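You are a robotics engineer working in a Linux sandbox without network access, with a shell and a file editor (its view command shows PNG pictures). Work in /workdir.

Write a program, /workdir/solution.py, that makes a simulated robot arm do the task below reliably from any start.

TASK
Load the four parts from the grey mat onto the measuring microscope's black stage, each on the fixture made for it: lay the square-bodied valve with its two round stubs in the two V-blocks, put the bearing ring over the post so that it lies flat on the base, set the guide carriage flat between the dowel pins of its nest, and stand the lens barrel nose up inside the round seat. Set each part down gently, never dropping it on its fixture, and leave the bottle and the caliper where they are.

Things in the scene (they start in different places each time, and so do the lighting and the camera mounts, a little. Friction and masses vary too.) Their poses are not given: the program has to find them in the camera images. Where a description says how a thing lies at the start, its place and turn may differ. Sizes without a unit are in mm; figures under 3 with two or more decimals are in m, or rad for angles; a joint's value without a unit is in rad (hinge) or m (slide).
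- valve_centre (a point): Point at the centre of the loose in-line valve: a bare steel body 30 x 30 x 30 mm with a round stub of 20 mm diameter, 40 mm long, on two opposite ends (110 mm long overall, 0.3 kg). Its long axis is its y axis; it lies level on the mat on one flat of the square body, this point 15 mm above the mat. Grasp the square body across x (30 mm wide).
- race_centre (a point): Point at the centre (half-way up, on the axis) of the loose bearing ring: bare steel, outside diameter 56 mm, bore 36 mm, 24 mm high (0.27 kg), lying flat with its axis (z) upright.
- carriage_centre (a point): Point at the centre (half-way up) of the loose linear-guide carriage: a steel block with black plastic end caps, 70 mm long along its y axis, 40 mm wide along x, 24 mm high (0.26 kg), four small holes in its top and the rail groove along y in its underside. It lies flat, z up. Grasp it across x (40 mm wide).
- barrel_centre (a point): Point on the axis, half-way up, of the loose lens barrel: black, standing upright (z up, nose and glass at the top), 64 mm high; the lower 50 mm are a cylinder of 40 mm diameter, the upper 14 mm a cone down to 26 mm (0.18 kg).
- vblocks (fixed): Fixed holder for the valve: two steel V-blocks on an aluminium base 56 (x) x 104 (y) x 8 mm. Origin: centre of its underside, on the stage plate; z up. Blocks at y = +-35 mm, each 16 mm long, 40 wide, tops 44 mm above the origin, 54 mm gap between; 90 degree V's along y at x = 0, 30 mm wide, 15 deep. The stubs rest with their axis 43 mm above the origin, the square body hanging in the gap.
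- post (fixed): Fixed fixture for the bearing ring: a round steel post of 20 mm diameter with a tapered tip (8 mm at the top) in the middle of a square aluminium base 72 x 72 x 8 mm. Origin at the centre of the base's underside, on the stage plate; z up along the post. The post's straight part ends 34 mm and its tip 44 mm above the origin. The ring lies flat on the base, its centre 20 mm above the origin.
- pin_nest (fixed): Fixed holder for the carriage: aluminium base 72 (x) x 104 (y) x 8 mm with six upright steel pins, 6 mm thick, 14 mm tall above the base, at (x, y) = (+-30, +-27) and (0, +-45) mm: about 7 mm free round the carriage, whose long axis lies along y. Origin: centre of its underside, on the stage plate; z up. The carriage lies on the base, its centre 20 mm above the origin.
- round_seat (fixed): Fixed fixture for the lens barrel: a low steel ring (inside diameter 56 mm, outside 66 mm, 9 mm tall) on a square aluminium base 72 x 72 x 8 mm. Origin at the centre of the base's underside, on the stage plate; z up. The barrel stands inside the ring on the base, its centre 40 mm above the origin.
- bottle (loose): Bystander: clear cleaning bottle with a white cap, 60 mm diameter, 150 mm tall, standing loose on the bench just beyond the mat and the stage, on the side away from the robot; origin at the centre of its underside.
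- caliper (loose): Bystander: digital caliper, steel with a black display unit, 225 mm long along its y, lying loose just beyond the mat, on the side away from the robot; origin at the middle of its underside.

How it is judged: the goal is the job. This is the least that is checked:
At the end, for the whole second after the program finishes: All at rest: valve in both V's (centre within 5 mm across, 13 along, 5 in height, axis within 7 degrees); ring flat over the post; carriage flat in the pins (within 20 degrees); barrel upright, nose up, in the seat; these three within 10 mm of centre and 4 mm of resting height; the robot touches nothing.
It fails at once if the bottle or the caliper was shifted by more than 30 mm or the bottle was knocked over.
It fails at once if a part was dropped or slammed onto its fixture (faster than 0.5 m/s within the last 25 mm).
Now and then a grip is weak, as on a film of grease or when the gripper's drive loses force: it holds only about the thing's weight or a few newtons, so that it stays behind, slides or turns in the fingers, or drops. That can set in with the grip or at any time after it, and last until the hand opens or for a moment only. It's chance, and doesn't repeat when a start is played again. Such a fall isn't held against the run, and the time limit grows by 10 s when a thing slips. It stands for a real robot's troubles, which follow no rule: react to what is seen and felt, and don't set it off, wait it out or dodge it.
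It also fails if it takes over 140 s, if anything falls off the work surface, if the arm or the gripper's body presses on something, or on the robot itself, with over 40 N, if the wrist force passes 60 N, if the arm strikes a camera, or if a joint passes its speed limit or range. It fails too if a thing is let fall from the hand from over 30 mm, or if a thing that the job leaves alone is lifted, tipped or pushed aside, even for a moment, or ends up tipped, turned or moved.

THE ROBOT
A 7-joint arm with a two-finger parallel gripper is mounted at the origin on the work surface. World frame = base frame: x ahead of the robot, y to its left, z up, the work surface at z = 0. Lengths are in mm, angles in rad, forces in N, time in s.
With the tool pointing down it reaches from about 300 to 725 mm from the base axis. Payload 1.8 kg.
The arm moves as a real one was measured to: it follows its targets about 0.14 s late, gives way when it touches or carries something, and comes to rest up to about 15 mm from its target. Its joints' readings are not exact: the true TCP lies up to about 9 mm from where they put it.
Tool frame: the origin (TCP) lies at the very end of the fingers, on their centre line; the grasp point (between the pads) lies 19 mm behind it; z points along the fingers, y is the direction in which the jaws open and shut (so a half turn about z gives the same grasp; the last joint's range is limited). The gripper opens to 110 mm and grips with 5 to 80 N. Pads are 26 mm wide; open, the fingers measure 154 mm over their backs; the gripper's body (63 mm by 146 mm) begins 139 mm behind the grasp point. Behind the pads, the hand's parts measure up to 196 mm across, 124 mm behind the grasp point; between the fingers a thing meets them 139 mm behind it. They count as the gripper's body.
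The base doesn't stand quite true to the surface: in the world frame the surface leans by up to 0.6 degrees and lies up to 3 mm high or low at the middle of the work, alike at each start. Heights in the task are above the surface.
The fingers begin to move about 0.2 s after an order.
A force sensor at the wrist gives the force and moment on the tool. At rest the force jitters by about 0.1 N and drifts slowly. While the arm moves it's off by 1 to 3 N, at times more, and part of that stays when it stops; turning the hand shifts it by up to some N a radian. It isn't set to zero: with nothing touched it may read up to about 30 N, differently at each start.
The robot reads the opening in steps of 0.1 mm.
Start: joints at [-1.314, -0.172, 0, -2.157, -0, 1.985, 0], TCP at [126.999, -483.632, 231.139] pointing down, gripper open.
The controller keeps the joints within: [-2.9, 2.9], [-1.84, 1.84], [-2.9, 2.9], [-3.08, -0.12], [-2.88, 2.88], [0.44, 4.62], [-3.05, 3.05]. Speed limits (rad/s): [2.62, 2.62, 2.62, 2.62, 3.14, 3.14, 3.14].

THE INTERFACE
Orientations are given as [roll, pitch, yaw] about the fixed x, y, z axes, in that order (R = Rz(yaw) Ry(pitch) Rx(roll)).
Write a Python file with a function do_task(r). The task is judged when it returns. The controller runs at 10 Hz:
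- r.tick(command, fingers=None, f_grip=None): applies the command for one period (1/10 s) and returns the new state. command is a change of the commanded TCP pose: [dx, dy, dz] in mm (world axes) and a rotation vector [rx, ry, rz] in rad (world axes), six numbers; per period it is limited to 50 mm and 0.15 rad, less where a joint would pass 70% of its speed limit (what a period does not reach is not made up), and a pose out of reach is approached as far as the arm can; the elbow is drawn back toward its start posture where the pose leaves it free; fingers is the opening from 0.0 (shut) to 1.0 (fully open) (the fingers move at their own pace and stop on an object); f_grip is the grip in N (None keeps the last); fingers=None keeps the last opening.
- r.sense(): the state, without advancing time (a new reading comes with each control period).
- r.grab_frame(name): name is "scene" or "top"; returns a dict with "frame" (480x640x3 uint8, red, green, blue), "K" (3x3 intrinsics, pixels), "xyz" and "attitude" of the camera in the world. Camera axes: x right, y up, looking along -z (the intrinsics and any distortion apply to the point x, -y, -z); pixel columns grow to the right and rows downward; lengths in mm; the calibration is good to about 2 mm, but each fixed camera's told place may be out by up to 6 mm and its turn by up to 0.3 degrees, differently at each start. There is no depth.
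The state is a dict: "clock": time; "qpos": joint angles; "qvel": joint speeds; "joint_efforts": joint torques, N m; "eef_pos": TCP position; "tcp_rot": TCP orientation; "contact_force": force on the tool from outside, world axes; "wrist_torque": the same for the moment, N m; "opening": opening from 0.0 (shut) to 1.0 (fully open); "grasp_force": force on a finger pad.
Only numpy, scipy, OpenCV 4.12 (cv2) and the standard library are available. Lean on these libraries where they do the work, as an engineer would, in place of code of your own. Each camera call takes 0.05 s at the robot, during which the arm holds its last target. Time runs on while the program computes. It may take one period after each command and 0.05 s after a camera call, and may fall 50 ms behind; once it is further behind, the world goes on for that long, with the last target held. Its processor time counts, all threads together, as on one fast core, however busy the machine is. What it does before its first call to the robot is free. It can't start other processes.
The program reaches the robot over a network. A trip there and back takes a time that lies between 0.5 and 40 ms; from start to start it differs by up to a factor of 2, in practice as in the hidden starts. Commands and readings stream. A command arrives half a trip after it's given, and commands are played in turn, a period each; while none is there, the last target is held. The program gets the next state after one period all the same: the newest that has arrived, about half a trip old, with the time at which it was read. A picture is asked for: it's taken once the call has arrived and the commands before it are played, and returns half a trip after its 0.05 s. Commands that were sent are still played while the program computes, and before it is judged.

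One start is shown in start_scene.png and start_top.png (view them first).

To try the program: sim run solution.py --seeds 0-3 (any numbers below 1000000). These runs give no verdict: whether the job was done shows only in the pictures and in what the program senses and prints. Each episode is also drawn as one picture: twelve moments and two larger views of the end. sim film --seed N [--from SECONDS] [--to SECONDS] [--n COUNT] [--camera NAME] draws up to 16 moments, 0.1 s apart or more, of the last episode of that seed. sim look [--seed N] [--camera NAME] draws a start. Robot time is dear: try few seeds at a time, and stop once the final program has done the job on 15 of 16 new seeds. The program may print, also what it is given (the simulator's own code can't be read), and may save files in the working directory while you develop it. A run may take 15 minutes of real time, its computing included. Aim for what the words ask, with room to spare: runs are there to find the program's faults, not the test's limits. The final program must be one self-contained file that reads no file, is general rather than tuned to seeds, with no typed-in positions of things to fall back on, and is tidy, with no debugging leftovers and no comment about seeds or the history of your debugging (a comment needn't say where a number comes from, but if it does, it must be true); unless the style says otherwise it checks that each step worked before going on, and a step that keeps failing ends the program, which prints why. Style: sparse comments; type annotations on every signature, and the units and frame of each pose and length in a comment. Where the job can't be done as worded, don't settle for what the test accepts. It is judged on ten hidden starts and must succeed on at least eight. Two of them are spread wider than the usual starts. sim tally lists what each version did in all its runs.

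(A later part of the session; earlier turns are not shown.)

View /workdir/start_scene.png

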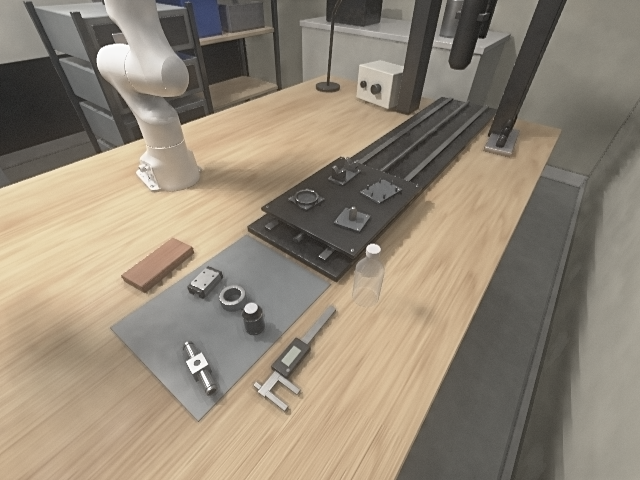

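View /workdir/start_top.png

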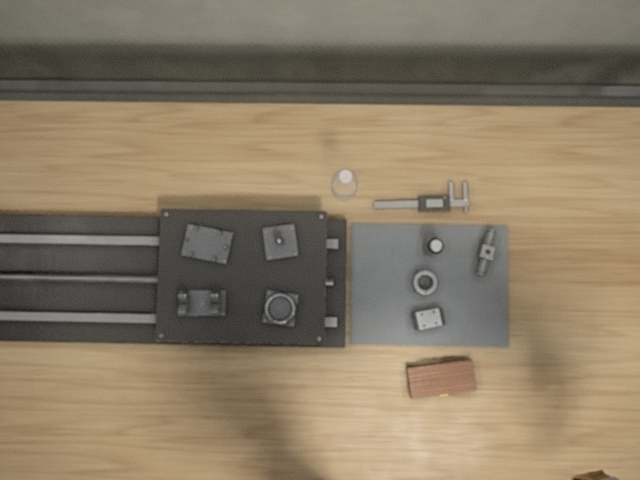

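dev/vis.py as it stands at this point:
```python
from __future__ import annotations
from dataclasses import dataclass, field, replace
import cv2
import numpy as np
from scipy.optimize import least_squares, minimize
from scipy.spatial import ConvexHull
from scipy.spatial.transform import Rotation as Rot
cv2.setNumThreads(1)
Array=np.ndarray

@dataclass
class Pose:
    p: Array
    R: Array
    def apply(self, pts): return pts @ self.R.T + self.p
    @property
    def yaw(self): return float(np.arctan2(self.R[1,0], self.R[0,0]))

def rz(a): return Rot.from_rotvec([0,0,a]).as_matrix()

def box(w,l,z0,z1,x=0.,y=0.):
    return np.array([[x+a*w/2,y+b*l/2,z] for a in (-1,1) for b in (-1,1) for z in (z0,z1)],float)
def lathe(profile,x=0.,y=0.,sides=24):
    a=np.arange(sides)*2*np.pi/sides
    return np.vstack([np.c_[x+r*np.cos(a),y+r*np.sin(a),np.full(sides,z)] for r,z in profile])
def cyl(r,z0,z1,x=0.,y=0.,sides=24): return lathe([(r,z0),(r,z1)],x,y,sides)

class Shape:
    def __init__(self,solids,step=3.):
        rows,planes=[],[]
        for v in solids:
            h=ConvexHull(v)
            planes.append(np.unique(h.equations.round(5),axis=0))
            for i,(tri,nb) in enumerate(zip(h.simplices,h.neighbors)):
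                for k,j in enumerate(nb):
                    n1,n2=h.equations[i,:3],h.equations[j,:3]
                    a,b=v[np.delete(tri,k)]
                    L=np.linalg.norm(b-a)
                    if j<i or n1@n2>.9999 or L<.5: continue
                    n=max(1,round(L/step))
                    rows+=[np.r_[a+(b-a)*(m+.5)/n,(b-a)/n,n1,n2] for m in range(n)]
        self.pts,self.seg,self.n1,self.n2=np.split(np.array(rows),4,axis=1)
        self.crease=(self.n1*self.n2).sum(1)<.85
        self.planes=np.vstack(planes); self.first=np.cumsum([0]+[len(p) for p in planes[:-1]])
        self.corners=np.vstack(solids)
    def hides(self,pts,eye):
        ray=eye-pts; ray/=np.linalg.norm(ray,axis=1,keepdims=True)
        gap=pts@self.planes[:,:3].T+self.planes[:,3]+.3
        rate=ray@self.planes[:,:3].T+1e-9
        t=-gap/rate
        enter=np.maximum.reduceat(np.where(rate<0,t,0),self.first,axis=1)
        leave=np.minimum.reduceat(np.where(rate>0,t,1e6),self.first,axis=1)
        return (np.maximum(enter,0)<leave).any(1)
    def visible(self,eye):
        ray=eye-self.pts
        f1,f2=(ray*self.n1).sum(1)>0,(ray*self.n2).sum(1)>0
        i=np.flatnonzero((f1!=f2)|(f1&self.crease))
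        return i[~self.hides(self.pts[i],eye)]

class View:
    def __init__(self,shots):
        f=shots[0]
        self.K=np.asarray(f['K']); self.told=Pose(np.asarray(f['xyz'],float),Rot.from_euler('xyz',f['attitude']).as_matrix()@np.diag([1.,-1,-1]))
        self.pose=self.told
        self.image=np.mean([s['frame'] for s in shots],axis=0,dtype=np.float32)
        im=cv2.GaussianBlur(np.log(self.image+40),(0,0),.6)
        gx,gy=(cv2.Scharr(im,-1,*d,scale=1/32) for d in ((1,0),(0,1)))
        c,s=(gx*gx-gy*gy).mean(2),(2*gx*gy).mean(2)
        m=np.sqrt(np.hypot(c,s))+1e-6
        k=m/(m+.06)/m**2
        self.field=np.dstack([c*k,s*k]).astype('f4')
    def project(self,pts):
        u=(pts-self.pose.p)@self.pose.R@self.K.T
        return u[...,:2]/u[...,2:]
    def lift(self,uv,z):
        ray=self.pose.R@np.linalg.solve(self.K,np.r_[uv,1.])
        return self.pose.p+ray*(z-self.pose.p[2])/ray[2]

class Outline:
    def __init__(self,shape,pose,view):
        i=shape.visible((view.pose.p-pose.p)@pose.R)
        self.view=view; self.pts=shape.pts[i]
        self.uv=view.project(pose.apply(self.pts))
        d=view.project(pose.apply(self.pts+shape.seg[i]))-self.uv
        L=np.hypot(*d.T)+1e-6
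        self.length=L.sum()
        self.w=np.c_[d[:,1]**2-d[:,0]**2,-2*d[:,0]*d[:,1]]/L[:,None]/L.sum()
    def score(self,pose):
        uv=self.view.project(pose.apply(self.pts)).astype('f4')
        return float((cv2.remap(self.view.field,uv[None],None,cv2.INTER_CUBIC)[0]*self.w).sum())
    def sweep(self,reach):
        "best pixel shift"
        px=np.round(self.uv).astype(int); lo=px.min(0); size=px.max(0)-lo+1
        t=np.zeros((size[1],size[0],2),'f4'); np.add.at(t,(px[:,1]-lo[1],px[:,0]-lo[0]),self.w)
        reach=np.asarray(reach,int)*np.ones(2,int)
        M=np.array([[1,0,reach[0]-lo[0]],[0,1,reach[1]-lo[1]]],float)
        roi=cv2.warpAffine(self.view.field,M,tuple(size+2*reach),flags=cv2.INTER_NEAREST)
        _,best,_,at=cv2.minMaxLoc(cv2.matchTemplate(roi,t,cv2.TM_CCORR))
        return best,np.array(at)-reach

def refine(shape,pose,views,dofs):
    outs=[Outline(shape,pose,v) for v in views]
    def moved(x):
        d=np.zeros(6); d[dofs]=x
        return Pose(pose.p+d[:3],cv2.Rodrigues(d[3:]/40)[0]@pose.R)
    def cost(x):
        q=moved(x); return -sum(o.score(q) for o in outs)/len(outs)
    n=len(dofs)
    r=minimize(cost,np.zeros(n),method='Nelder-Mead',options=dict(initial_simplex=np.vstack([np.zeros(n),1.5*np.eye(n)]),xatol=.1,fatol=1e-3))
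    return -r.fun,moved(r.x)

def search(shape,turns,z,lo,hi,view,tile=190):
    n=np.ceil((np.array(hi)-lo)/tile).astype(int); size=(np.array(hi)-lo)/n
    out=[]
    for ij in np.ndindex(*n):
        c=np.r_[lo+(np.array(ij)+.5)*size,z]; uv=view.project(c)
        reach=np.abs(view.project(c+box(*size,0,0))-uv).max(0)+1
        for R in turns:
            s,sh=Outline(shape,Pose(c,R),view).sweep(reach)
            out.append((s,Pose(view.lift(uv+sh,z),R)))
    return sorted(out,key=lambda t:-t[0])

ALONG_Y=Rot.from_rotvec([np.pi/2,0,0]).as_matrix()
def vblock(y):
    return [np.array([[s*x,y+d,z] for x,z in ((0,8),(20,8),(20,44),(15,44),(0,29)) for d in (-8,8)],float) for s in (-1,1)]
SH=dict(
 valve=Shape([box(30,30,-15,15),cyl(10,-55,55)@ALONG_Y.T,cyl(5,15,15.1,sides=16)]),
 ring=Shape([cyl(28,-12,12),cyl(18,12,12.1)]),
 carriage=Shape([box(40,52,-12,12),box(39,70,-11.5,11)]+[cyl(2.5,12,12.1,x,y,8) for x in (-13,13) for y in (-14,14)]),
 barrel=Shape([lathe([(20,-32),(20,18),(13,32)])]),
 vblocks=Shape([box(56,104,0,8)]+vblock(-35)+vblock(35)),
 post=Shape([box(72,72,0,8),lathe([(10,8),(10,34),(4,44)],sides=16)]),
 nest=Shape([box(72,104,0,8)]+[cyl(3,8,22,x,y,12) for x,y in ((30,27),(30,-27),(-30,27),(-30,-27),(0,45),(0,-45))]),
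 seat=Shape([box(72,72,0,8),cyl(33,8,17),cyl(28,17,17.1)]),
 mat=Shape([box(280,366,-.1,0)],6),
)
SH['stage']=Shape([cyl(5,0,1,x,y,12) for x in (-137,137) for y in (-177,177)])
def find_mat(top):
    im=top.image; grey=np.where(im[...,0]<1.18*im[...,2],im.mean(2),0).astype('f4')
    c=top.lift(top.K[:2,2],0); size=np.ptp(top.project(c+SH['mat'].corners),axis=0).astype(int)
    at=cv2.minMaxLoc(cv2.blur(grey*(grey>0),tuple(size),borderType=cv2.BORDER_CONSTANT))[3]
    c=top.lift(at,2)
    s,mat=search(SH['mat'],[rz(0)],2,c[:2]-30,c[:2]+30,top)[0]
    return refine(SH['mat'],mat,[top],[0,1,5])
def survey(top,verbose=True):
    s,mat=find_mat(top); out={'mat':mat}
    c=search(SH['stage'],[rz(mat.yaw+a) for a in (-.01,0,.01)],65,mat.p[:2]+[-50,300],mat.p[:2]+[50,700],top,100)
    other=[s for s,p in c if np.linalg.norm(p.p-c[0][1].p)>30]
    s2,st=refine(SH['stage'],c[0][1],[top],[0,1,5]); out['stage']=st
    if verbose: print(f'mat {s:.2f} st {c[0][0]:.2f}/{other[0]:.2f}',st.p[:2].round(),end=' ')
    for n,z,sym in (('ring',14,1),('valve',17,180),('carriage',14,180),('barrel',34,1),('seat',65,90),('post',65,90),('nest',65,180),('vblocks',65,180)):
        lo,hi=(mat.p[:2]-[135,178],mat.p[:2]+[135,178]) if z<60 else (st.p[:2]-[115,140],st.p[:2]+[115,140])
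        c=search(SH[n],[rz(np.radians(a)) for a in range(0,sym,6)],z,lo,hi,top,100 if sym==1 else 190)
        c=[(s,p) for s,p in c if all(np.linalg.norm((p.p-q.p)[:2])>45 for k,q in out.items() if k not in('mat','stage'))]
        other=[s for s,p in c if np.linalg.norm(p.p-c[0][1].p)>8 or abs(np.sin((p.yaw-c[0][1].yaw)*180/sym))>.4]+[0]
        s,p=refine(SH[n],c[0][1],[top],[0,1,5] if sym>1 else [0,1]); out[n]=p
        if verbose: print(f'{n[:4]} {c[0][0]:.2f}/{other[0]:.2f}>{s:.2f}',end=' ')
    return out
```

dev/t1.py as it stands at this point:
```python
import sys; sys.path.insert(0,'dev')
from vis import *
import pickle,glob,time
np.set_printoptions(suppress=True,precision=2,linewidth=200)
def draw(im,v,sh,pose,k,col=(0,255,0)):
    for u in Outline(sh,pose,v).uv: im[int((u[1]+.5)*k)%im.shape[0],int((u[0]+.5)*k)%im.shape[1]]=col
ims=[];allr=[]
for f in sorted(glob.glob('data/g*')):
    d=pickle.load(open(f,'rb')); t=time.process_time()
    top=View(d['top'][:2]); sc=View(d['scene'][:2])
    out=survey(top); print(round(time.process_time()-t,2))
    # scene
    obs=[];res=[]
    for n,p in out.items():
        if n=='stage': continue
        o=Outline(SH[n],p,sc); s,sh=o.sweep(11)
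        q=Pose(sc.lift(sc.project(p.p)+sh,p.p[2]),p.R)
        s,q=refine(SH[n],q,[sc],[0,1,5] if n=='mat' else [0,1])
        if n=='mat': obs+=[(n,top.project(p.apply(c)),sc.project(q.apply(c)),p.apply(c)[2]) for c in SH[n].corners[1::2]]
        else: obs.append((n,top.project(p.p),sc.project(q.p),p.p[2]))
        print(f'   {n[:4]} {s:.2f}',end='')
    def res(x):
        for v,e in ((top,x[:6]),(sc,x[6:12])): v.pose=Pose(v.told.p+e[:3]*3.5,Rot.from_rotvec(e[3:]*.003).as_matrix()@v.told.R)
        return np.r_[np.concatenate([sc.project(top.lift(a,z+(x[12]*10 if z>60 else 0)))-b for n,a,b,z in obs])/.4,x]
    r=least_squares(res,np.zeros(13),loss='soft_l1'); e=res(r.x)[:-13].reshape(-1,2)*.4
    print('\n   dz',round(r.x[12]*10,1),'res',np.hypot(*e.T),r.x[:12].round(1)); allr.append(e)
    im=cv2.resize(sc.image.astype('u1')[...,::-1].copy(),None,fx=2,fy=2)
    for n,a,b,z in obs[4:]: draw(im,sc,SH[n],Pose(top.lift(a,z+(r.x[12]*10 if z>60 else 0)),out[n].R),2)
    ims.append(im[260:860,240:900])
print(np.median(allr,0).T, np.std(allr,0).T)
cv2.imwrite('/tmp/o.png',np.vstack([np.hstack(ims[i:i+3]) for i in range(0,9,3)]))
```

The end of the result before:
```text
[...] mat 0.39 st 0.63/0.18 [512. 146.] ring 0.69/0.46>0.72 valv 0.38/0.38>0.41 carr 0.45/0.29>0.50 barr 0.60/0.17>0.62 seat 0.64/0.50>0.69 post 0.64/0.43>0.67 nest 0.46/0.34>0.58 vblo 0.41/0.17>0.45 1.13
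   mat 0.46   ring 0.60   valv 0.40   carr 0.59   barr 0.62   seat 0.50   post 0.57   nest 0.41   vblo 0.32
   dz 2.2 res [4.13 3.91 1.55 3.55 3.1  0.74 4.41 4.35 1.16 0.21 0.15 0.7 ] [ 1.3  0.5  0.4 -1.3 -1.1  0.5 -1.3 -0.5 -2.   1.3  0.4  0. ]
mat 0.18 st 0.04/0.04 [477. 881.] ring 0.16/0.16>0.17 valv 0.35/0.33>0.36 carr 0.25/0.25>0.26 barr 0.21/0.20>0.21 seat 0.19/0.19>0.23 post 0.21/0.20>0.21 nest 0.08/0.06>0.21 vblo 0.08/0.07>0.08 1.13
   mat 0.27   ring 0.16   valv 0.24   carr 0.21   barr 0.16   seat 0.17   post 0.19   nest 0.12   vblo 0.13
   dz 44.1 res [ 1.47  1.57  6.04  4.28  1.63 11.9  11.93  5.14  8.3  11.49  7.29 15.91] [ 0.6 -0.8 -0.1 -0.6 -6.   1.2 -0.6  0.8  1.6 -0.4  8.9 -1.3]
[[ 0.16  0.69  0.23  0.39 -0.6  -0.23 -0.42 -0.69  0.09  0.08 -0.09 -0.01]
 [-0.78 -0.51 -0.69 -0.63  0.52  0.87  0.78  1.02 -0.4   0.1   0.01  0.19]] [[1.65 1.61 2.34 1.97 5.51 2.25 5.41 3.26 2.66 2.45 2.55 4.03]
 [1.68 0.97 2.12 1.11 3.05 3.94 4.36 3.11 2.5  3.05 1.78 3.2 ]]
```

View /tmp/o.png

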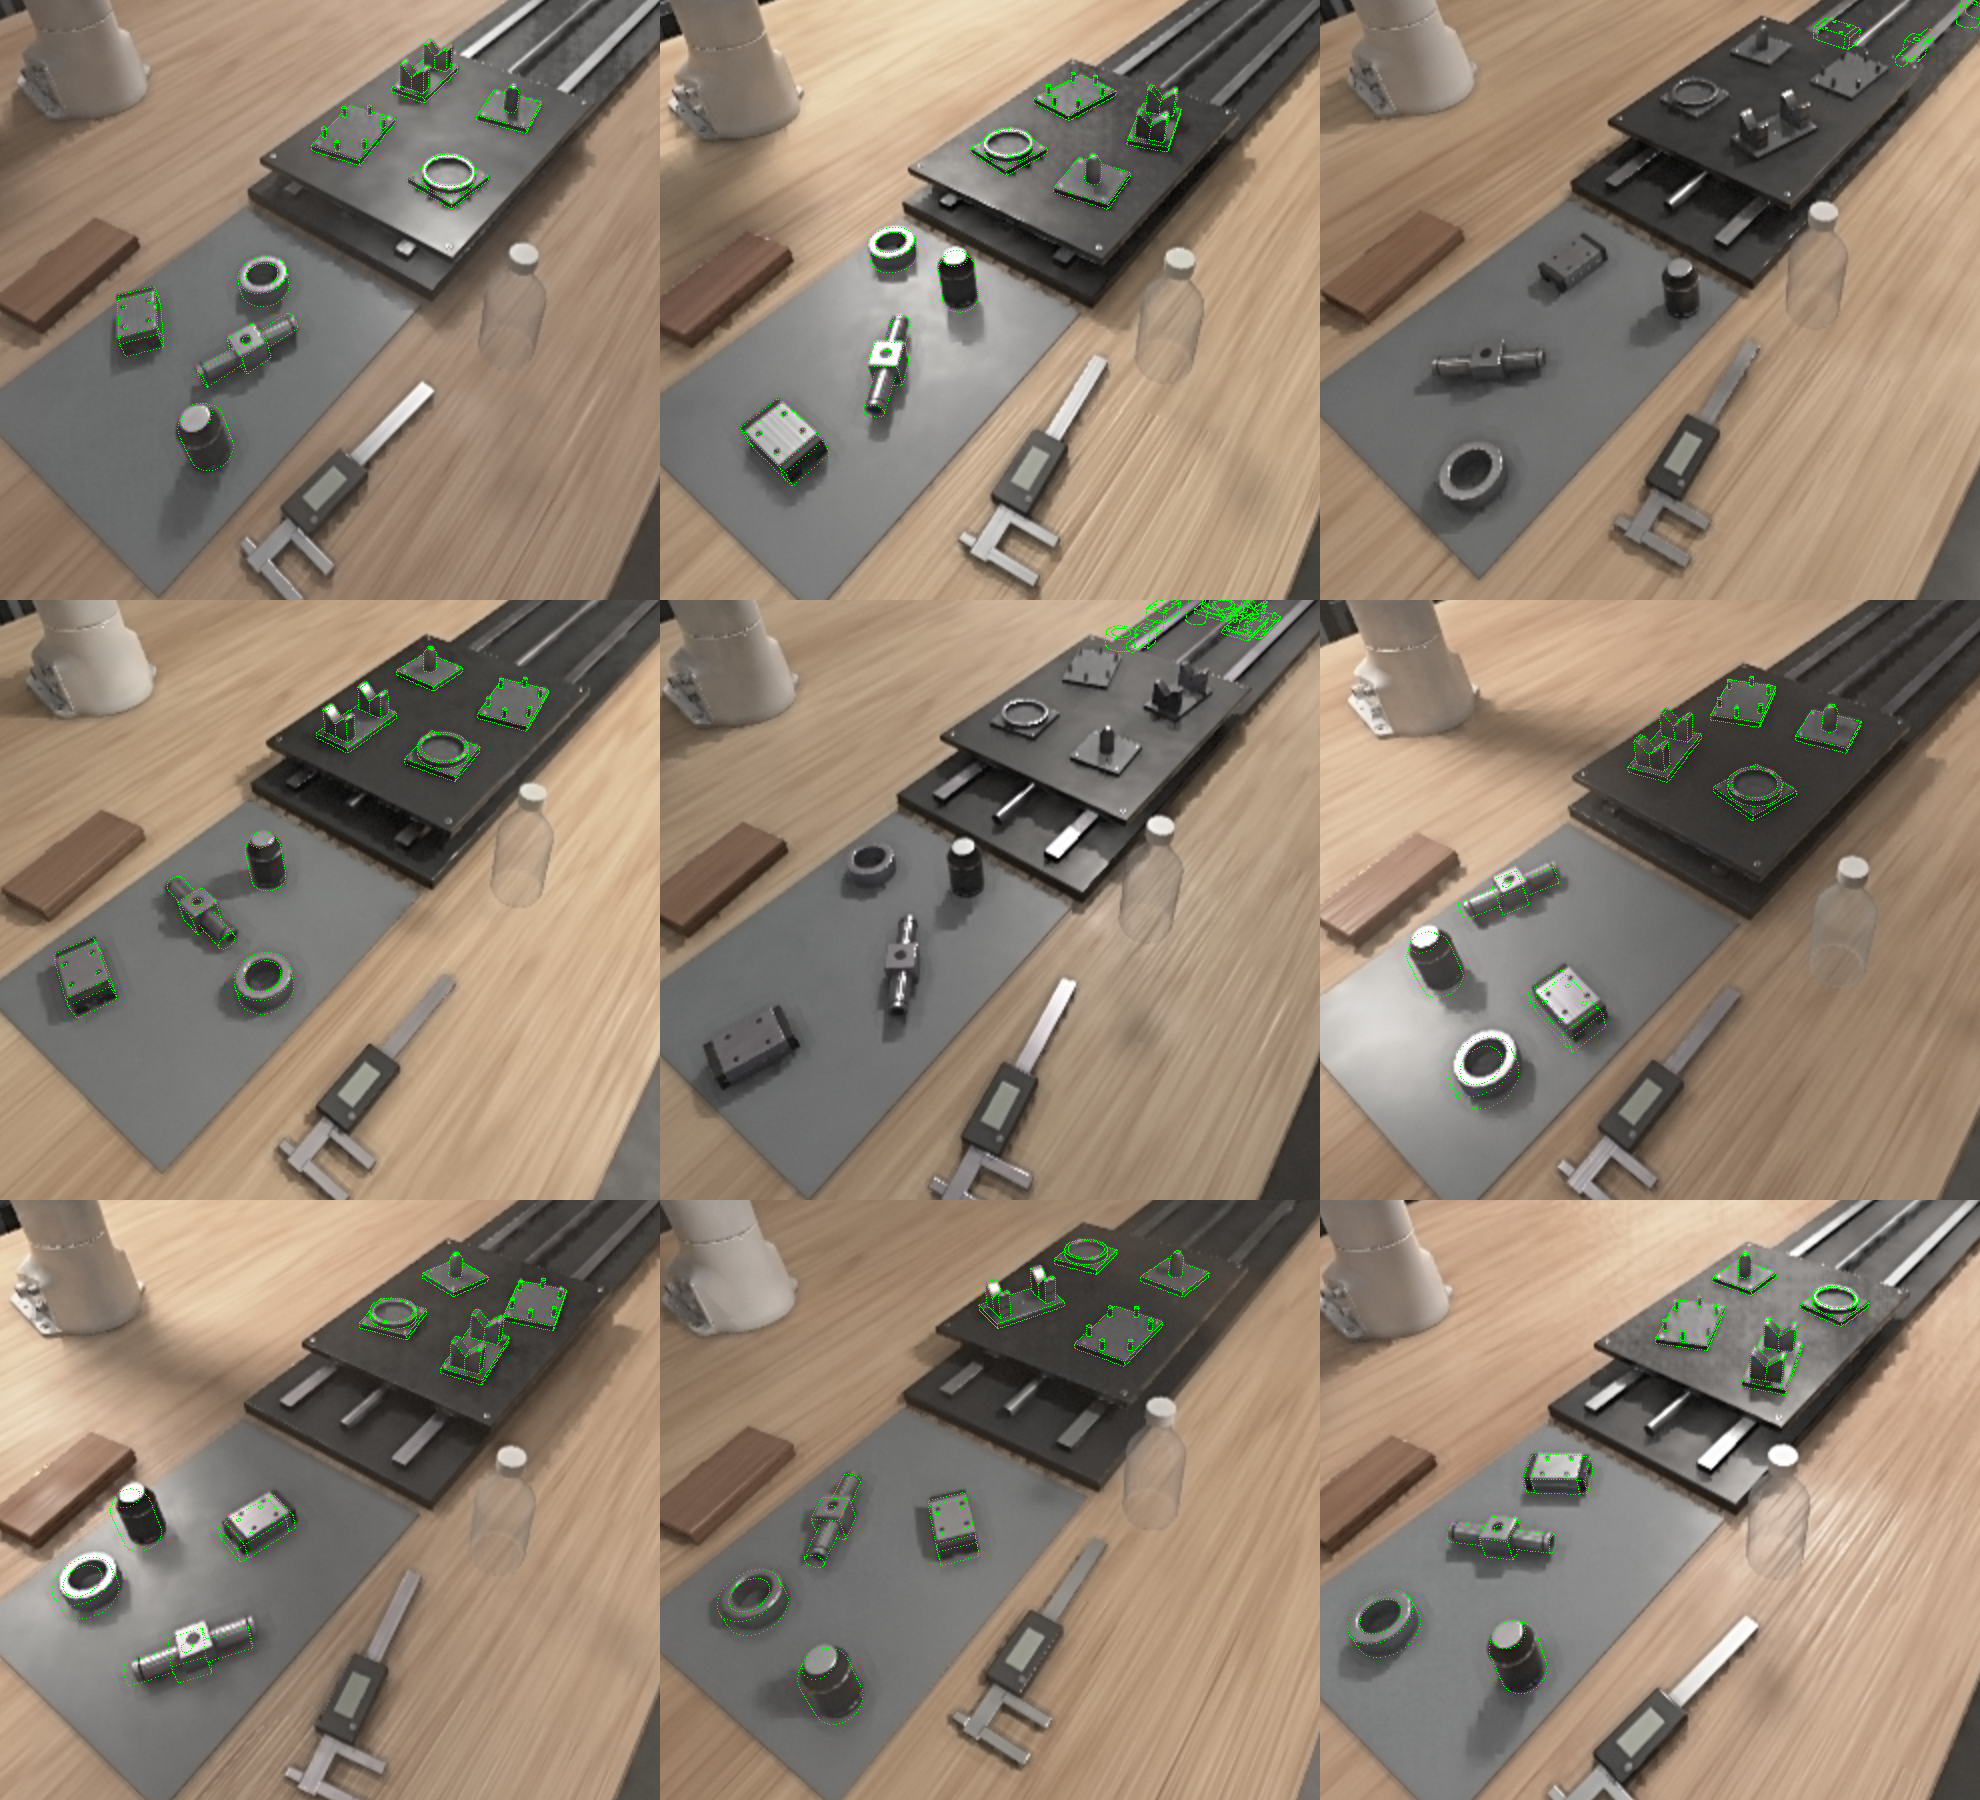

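```bash
cd /workdir; python3 - <<'E'
s=open('dev/vis.py').read()
a=s.index('def find_mat'); b=s.index("    if verbose: print(f'mat")
s=s[:a]+'''def survey(top,verbose=True):
    c=search(SH['stage'],[rz(a) for a in (-.01,0,.01)],65,np.array([400,-450]),[700,450],top,150)
    other=[s for s,p in c if np.linalg.norm(p.p-c[0][1].p)>30]
    s2,st=refine(SH['stage'],c[0][1],[top],[0,1,5])
    s,mat=search(SH['mat'],[st.R],2,st.p[:2]-[60,620],st.p[:2]+[60,-330],top,400)[0]
    s,mat=refine(SH['mat'],mat,[top],[0,1,5])
    out={'mat':mat,'stage':st}
'''+s[b:]
open('dev/vis.py','w').write(s)
s=open('dev/t1.py').read()
s=s.replace("if n=='stage': continue","if n in('stage','mat'): continue").replace('obs[4:]','obs')
s=s.replace("allr.append(e)","allr.append(e); dz.append(r.x[12]*10); xs.append(r.x)").replace('allr=[]','allr=[];dz=[];xs=[]')
s+="print(np.mean(dz),np.std(dz),np.mean(xs,0),np.std(xs,0))\n"
open('dev/t1.py','w').write(s)
E
OMP_NUM_THREADS=1 python3 dev/t1.py | grep -v "^   ring"
```

```text
mat 0.38 st 0.51/0.27 [544. 175.] ring 0.71/0.37>0.73 valv 0.41/0.26>0.41 carr 0.42/0.24>0.46 barr 0.61/0.31>0.66 seat 0.64/0.48>0.69 post 0.62/0.41>0.65 nest 0.45/0.26>0.50 vblo 0.26/0.13>0.29 1.18
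   dz -1.5 res [0.76 0.54 0.16 0.6  0.14 0.39 0.06 0.2 ] [-0.7 -0.1  0.3 -0.3  0.5 -0.1  0.7  0.1 -1.4 -0.5 -0.5 -0.1]
mat 0.45 st 0.51/0.26 [522. 181.] ring 0.63/0.39>0.67 valv 0.38/0.21>0.41 carr 0.39/0.23>0.46 barr 0.67/0.21>0.68 seat 0.64/0.49>0.69 post 0.60/0.45>0.65 nest 0.45/0.33>0.50 vblo 0.41/0.15>0.43 1.2
   dz -3.1 res [0.61 0.26 0.33 1.09 0.13 0.29 0.17 0.16] [ 0.4 -0.6  0.3 -1.4 -0.6  0.2 -0.4  0.6 -0.1 -0.1  0.3 -0.3]
mat 0.50 st 0.55/0.31 [526. 244.] ring 0.59/0.35>0.63 valv 0.34/0.20>0.36 carr 0.38/0.19>0.42 barr 0.49/0.22>0.51 seat 0.59/0.46>0.64 post 0.57/0.34>0.64 nest 0.32/0.24>0.36 vblo 0.32/0.14>0.40 1.21
   dz -1.2 res [0.36 0.63 0.47 0.53 0.91 0.08 0.33 0.25] [-0.8  0.1 -0.4  0.2  0.5  0.2  0.8 -0.1  0.2 -0.5 -0.1 -0.4]
mat 0.47 st 0.60/0.30 [527. 190.] ring 0.61/0.39>0.63 valv 0.35/0.20>0.41 carr 0.39/0.21>0.46 barr 0.61/0.18>0.62 seat 0.63/0.47>0.69 post 0.60/0.46>0.66 nest 0.47/0.32>0.52 vblo 0.41/0.12>0.46 1.24
   dz -3.6 res [0.2  0.09 0.08 0.64 0.45 0.14 0.06 0.15] [-0.2  0.5 -0.5  0.6  0.1  0.9  0.2 -0.5  0.4 -0.2 -0.1 -0.7]
mat 0.47 st 0.37/0.27 [528. 244.] ring 0.66/0.40>0.67 valv 0.34/0.20>0.37 carr 0.41/0.33>0.44 barr 0.66/0.15>0.67 seat 0.61/0.46>0.65 post 0.62/0.38>0.66 nest 0.34/0.26>0.38 vblo 0.33/0.14>0.35 1.25
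   dz -3.7 res [0.9  0.22 0.17 0.8  0.46 0.17 0.22 0.13] [ 0.  -0.1  0.2 -0.2 -0.2  0.8 -0.   0.1 -0.4 -0.4  0.1 -0.8]
mat 0.43 st 0.45/0.29 [526. 166.] ring 0.62/0.34>0.65 valv 0.35/0.29>0.37 carr 0.43/0.20>0.44 barr 0.51/0.15>0.51 seat 0.59/0.42>0.62 post 0.63/0.45>0.65 nest 0.47/0.25>0.51 vblo 0.33/0.16>0.38 1.22
   dz -1.1 res [0.34 0.53 0.63 1.48 0.52 0.18 0.16 0.46] [ 0.1 -0.   0.3 -0.  -0.2  0.7 -0.1  0.  -1.  -0.4 -0.2 -0.6]
mat 0.36 st 0.51/0.31 [540. 253.] ring 0.63/0.37>0.65 valv 0.34/0.24>0.36 carr 0.38/0.35>0.47 barr 0.58/0.12>0.60 seat 0.64/0.50>0.69 post 0.58/0.43>0.64 nest 0.45/0.30>0.53 vblo 0.40/0.17>0.48 1.18
   dz -3.6 res [0.5  0.38 0.13 0.21 0.44 0.49 0.25 0.06] [ 0.2  0.3  0.1  0.5 -0.1  0.2 -0.2 -0.3 -0.5 -0.5  0.  -0. ]
mat 0.39 st 0.56/0.29 [512. 238.] ring 0.64/0.30>0.66 valv 0.35/0.21>0.41 carr 0.34/0.22>0.43 barr 0.50/0.13>0.53 seat 0.65/0.47>0.67 post 0.63/0.49>0.66 nest 0.51/0.31>0.53 vblo 0.40/0.14>0.47 1.2
   dz -2.3 res [0.35 0.49 0.47 0.7  0.68 0.06 0.13 0.36] [-0.2  0.2  0.1  0.1 -0.1 -0.7  0.2 -0.2 -0.7 -0.3 -0.1  0.7]
mat 0.43 st 0.41/0.29 [533. 251.] ring 0.65/0.34>0.68 valv 0.38/0.27>0.40 carr 0.48/0.23>0.53 barr 0.63/0.27>0.65 seat 0.64/0.51>0.68 post 0.54/0.43>0.60 nest 0.44/0.32>0.45 vblo 0.43/0.16>0.45 1.2
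   dz -1.3 res [0.17 0.7  0.25 0.34 0.11 0.19 0.46 0.21] [-1.   0.  -0.1 -0.1  0.7  0.4  1.  -0.  -0.4 -0.5 -0.4 -0.7]
mat 0.41 st 0.56/0.32 [538. 173.] ring 0.71/0.31>0.74 valv 0.39/0.23>0.46 carr 0.43/0.21>0.46 barr 0.54/0.18>0.57 seat 0.63/0.50>0.70 post 0.59/0.46>0.65 nest 0.53/0.30>0.60 vblo 0.38/0.15>0.44 1.22
   dz -2.9 res [0.12 0.23 0.37 0.88 1.04 0.07 0.41 0.01] [ 0.3  0.3 -0.2  0.2 -0.4  0.1 -0.3 -0.3  0.8  0.3  0.3  0.1]
mat 0.43 st 0.57/0.26 [515. 267.] ring 0.65/0.36>0.68 valv 0.36/0.21>0.41 carr 0.38/0.21>0.40 barr 0.57/0.14>0.60 seat 0.59/0.47>0.63 post 0.58/0.38>0.62 nest 0.37/0.25>0.50 vblo 0.32/0.14>0.37 1.26
   dz -2.1 res [0.92 0.57 0.63 0.23 0.51 0.32 0.22 0.2 ] [ 0.1  0.5  0.1  0.2 -0.2  0.4 -0.1 -0.5 -0.5 -0.4  0.2 -0.2]
mat 0.44 st 0.63/0.33 [509. 272.] ring 0.66/0.33>0.68 valv 0.40/0.25>0.43 carr 0.44/0.28>0.49 barr 0.53/0.15>0.55 seat 0.63/0.45>0.68 post 0.63/0.44>0.67 nest 0.49/0.30>0.52 vblo 0.37/0.14>0.42 1.16
   dz -4.6 res [0.64 0.27 0.35 0.47 0.59 0.13 0.21 0.37] [ 0.1 -0.   0.2 -0.3 -0.3  0.4 -0.1  0.  -0.3  0.2 -0.  -0.3]
mat 0.37 st 0.54/0.27 [528. 289.] ring 0.70/0.46>0.71 valv 0.43/0.25>0.47 carr 0.44/0.24>0.47 barr 0.66/0.09>0.63 seat 0.67/0.53>0.71 post 0.63/0.42>0.68 nest 0.46/0.27>0.54 vblo 0.38/0.19>0.44 1.1
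   dz -2.6 res [0.87 0.46 0.38 1.05 0.19 0.16 0.25 0.47] [ 0.2 -0.1 -0.  -0.5 -0.   0.7 -0.2  0.1  0.2  0.6  0.3 -0.6]
mat 0.41 st 0.60/0.34 [515. 213.] ring 0.70/0.36>0.72 valv 0.34/0.21>0.39 carr 0.40/0.23>0.44 barr 0.62/0.14>0.66 seat 0.63/0.51>0.65 post 0.51/0.41>0.56 nest 0.40/0.27>0.49 vblo 0.36/0.14>0.38 1.15
   dz -5.8 res [0.76 0.41 0.25 0.45 0.35 0.17 0.12 0.11] [-0.5  0.1  0.  -0.   0.7  0.8  0.5 -0.1 -0.4 -0.1  0.2 -1.1]
mat 0.39 st 0.58/0.31 [518. 172.] ring 0.71/0.31>0.73 valv 0.37/0.20>0.40 carr 0.41/0.24>0.49 barr 0.52/0.12>0.57 seat 0.63/0.46>0.69 post 0.57/0.47>0.63 nest 0.51/0.34>0.56 vblo 0.41/0.14>0.47 1.21
   dz -2.1 res [0.22 0.19 0.08 0.27 1.08 0.66 0.33 0.41] [-0.  -0.1  0.3 -0.   0.1  0.5  0.   0.1 -0.6 -0.2  0.2 -0.5]
mat 0.33 st 0.61/0.31 [519. 180.] ring 0.69/0.36>0.73 valv 0.35/0.28>0.39 carr 0.44/0.24>0.49 barr 0.57/0.16>0.57 seat 0.64/0.50>0.68 post 0.56/0.39>0.63 nest 0.43/0.28>0.50 vblo 0.39/0.14>0.42 1.21
   dz -0.7 res [0.63 0.31 0.34 1.29 0.24 0.13 0.28 0.82] [-0.1 -0.4  0.1 -0.1  0.1 -0.2  0.1  0.4  0.1 -0.4  0.3  0.1]
mat 0.39 st 0.46/0.26 [512. 146.] ring 0.69/0.46>0.72 valv 0.39/0.38>0.41 carr 0.45/0.29>0.50 barr 0.60/0.16>0.62 seat 0.64/0.50>0.69 post 0.64/0.43>0.67 nest 0.46/0.34>0.58 vblo 0.41/0.17>0.45 1.23
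   dz 0.2 res [0.21 0.74 0.02 0.73 0.48 0.31 0.3  0.29] [ 0.3  0.5 -0.3  1.3 -0.5 -0.2 -0.3 -0.5  1.  -0.4  0.6  0.5]
mat 0.41 st 0.59/0.30 [509. 188.] ring 0.54/0.35>0.57 valv 0.34/0.29>0.36 carr 0.41/0.26>0.45 barr 0.57/0.22>0.59 seat 0.59/0.44>0.64 post 0.49/0.35>0.55 nest 0.34/0.24>0.41 vblo 0.30/0.14>0.39 1.11
   dz -2.6 res [0.5  0.97 0.25 0.63 0.1  0.25 0.13 0.29] [ 0.7 -0.4  0.5 -0.5 -0.9  0.5 -0.7  0.4 -0.1 -0.2  0.2 -0.4]
[[-0.11 -0.18  0.03  0.28  0.03  0.04 -0.08  0.03]
 [-0.01  0.22  0.07 -0.23 -0.39  0.06  0.04  0.06]] [[0.37 0.26 0.16 0.48 0.19 0.18 0.16 0.22]
 [0.36 0.35 0.29 0.55 0.34 0.16 0.18 0.23]]
-2.487122060471609 1.4300854402888348 [-0.06  0.04  0.06 -0.04 -0.04  0.31  0.06 -0.04 -0.21 -0.23  0.06 -0.31 -0.25] [0.42 0.31 0.26 0.54 0.42 0.4  0.42 0.31 0.57 0.3  0.26 0.46 0.14]
```

```bash
cd /workdir; cat > dev/arm.py <<'E'
from collections import deque
def down(yaw): return rz(yaw)@np.diag([1.,-1,-1])
def rotvec(R): return Rot.from_matrix(R).as_rotvec()
class Arm:
    def __init__(self,r):
        self.r=r; self.s=r.sense(); self.ref=self.read(); self.sent=self.read()
        self.past=deque([self.ref]*3,3); self.trim=np.zeros(6); self.gap=110; self.grip=20; self.log=[]
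    def read(self): return Pose(np.array(self.s['eef_pos']),Rot.from_euler('xyz',self.s['tcp_rot']).as_matrix())
    def error(self):
        a,b=self.past[0],self.read(); return np.r_[a.p-b.p,rotvec(a.R@b.R.T)]
    def step(self,ref=None,gain=.3):
        if ref is not None: self.ref=ref
        self.past.append(self.ref)
        c=Pose(self.ref.p+self.trim[:3],Rot.from_rotvec(self.trim[3:]).as_matrix()@self.ref.R)
        self.s=self.r.tick(np.r_[c.p-self.sent.p,rotvec(c.R@self.sent.R.T)],fingers=self.gap/110,f_grip=self.grip); self.sent=c
        self.trim+=gain*np.clip(self.error(),-np.repeat([6,.03],3),np.repeat([6,.03],3))
        self.log.append((self.ref,self.trim.copy(),self.error(),self.s))
    def move(self,goal,speed=300):
        a=self.ref; rv=rotvec(goal.R@a.R.T); d=np.linalg.norm(goal.p-a.p)
        n=int(np.ceil(10*max(1.5*d/speed,1.5*np.linalg.norm(rv)/1.3,np.sqrt(6*d/1200),.2)))
        for u in np.arange(1,n+1)/n:
            u=u*u*(3-2*u); self.step(Pose(a.p+u*(goal.p-a.p),Rot.from_rotvec(rv*u).as_matrix()@a.R),.15)
    def settle(self,tol=.8,n=20):
        for i in range(n):
            self.step(); e=self.error()
            if i>=2 and np.abs(e[:3]).max()<tol and np.abs(e[3:]).max()<.008: break
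        return i+1
    def wait(self,n,gain=0):
        for _ in range(n): self.step(None,gain)
    def touch(self,depth,speed=20,lim=4):
        f0=np.mean([l[3]['contact_force'] for l in self.log[-3:]],0)
        for i in range(int(depth/speed*10)):
            self.step(Pose(self.ref.p-[0,0,speed/10],self.ref.R),np.array([.3,.3,0,.3,.3,.3]))
            if self.s['contact_force'][2]-f0[2]>lim: return True
        return False
E
cat > dev/exp2b.py <<'E'
import pickle
def do_task(r):
    np.set_printoptions(suppress=True,precision=2,linewidth=200)
    A=Arm(r); first={n:[r.grab_frame(n) for _ in range(2)] for n in('top','scene')}
    top=View(first['top']); o=survey(top); print(); ev=[]
    def shot(tag): ev.append((tag,len(A.log),A.s,r.grab_frame('scene'),r.grab_frame('top')))
    def go(p,yaw,sp=300):
        A.move(Pose(np.array(p,float),down(yaw)),sp); n=A.settle(); print('settle',n,A.error()*[1,1,1,100,100,100],A.trim*[1,1,1,100,100,100],round(A.s['clock'],1))
    parts=np.array([o[n].p[:2] for n in('ring','valve','carriage','barrel')])
    g=o['mat'].p[:2]+np.array([[x,y] for x in range(-100,101,20) for y in range(-140,141,20)])
    free=g[np.argmax(np.linalg.norm(g[:,None]-parts,axis=2).min(1))]
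    A.gap=30
    go([*free,100],0); shot('air')
    go([*free,25],0); shot('air'); print(A.touch(45)); A.wait(4); shot('mat')
    go([*free,25],-1.2); shot('air')
    go([*free,150],-1.2)
    A.gap=60
    p=o['post'].p; go([p[0],p[1],150],-1.2); shot('air')
    for yaw in (-1.2,.37):
        go([p[0],p[1],88],yaw); shot('air'); A.gap=0; A.wait(10); shot('pinch post')
        A.ref=A.read(); A.trim[:]=0; A.past.extend([A.ref]*3); A.wait(6); shot('pinch post2'); A.gap=60; A.wait(4)
    go([p[0],p[1],150],.37)
    p=o['seat'].p; A.gap=95; go([p[0],p[1],150],.37)
    for yaw in (.37,-1.2):
        go([p[0],p[1],100],yaw); shot('air'); print(A.touch(45)); A.wait(4); shot('stage')
        A.move(Pose(A.read().p+[0,0,11],A.ref.R)); A.settle()
        A.gap=0; A.wait(10); shot('pinch seat'); A.gap=95; A.wait(4)
    go([p[0],p[1],150],-1.2); shot('air')
    pickle.dump((first,[(l[0].p,l[1],l[2],l[3]) for l in A.log],ev),open(f'/workdir/exp2_{int(top.told.p[0]*100)}.pkl','wb'))
E
cat dev/vis.py dev/arm.py dev/exp2b.py > dev/exp2.py; sim run dev/exp2.py --seeds 0-1; ls *.pkl
```

```text
seed 0: ran (51.6 s, 1.02 s of it while the program computed)
  peaks (forces smoothed over 0.04 s; joint_speed as a share of its limit): {'wrist_N': 5.63, 'joint_speed': 0.37}
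  printed:
    mat 0.38 st 0.51/0.27 [544. 175.] ring 0.71/0.36>0.73 valv 0.41/0.26>0.41 carr 0.43/0.25>0.46 barr 0.61/0.30>0.66 seat 0.64/0.48>0.69 post 0.62/0.40>0.65 nest 0.44/0.26>0.51 vblo 0.26/0.13>0.28 
    settle 9 [-0.5   0.42 -0.29  0.54 -0.26 -0.61] [ 0.32 -5.79  1.28 -0.54  1.33  1.72] 4.2
    settle 10 [ 0.    0.24 -0.47  0.11 -0.03  0.11] [-4.68  4.82  7.63  0.11 -1.4   0.59] 6.0
    True
    settle 20 [-0.71 -0.82 -0.36 -0.28  0.34  0.05] [-6.38 -0.54  6.76 -1.07 -0.53 -0.36] 11.5
    settle 10 [-0.32  0.41  0.27  0.   -0.09  0.03] [ 0.12 -7.87  2.89 -0.62  1.32 -1.4 ] 13.4
    settle 20 [-0.21 -0.57  1.03  0.08 -0.25  0.49] [-0.05  4.68  5.44  1.16  0.49  1.2 ] 18.7
    settle 12 [-0.39 -0.06 -0.2   0.03  0.01  0.  ] [-8.23  0.31  7.13  1.27 -0.41  0.93] 20.7
    settle 18 [-0.49  0.8   0.1   0.26  0.1   0.25] [0.73 5.38 2.13 0.87 1.16 0.33] 26.8
    settle 5 [-0.24  0.11  0.48  0.1   0.1   0.09] [-5.93  2.4   4.66  0.98  1.13  1.16] 30.2
    settle 20 [ 1.1  -0.58  0.6  -0.37  0.03 -0.17] [-1.44  0.99  7.91  1.51 -0.76  0.51] 33.2
    settle 5 [ 0.67 -0.44 -0.65 -0.26 -0.13 -0.15] [ 1.37 -0.11  2.79  0.82 -0.85  0.14] 34.2
    True
    settle 6 [-0.12  0.76  0.21  0.3   0.05 -0.35] [-4.22  5.3   9.65  1.58  0.52 -2.42] 42.0
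    True
    settle 20 [ 0.14  0.02  0.75  0.01 -0.05  0.  ] [ 2.9  -3.8   3.15 -1.1  -1.09 -1.17] 50.1
seed 1: ran (52.62 s, 1.03 s of it while the program computed)
  peaks (forces smoothed over 0.04 s; joint_speed as a share of its limit): {'wrist_N': 9.7, 'joint_speed': 0.38}
  printed:
    mat 0.45 st 0.51/0.26 [522. 181.] ring 0.64/0.38>0.67 valv 0.39/0.20>0.41 carr 0.39/0.23>0.46 barr 0.67/0.21>0.68 seat 0.64/0.50>0.69 post 0.61/0.44>0.65 nest 0.45/0.31>0.50 vblo 0.41/0.15>0.43 
    settle 20 [-0.84 -0.05  1.21 -0.25 -0.05 -0.22] [-0.28 -3.58  3.92 -0.96  1.33 -1.13] 5.3
    settle 20 [ 0.51  0.91 -0.68  0.53 -0.02  0.03] [-4.95  1.86  6.75 -1.01 -0.7  -0.55] 8.1
    True
    settle 20 [-0.79 -1.49 -0.86 -0.04  0.18  0.2 ] [-2.83  1.1   5.81 -0.2  -1.56 -1.38] 13.7
    settle 11 [ 0.03  0.4   0.52  0.1  -0.17 -0.02] [ 0.05 -8.3   2.3  -1.07  1.85 -1.43] 15.7
    settle 7 [-0.72  0.09 -0.54  0.04 -0.07  0.02] [ 3.37 -1.76  2.97 -2.15  0.34 -1.07] 18.4
    settle 20 [ 1.57 -0.01 -0.7   0.03  0.07  0.68] [-3.77  3.03  4.89  1.4  -0.84  0.79] 21.1
    settle 13 [-0.26  0.62 -0.15  0.19  0.05 -0.65] [ 3.63 -1.76  1.59 -1.37  0.56  1.52] 26.7
    settle 5 [-0.75  0.23  0.43  0.25  0.1   0.53] [-5.85  3.63  4.94  1.46  0.73  0.67] 30.2
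    settle 18 [-0.2  -0.77  0.19 -0.33  0.44  0.24] [ 4.46  5.83  1.54  0.85  0.54 -1.33] 32.9
    settle 20 [ 0.84  0.3  -1.35 -0.07  0.39 -0.2 ] [-3.58 -2.33  3.62 -1.22 -1.18 -0.6 ] 35.4
    True
    settle 9 [-0.14  0.58  0.03  0.27  0.05  0.29] [-2.95  0.81  9.77  0.93  0.06 -2.48] 43.3
    True
    settle 20 [ 1.07  0.04  0.51 -0.06 -0.09 -0.01] [ 3.38  3.    0.29  0.7  -0.49  1.31] 51.2
seed 0 drawn, picture: /workdir/pics/film_21_0.png
seed 1 drawn, picture: /workdir/pics/film_21_1.png
2 run
exp1.pkl
exp2_49435.pkl
exp2_51196.pkl
```

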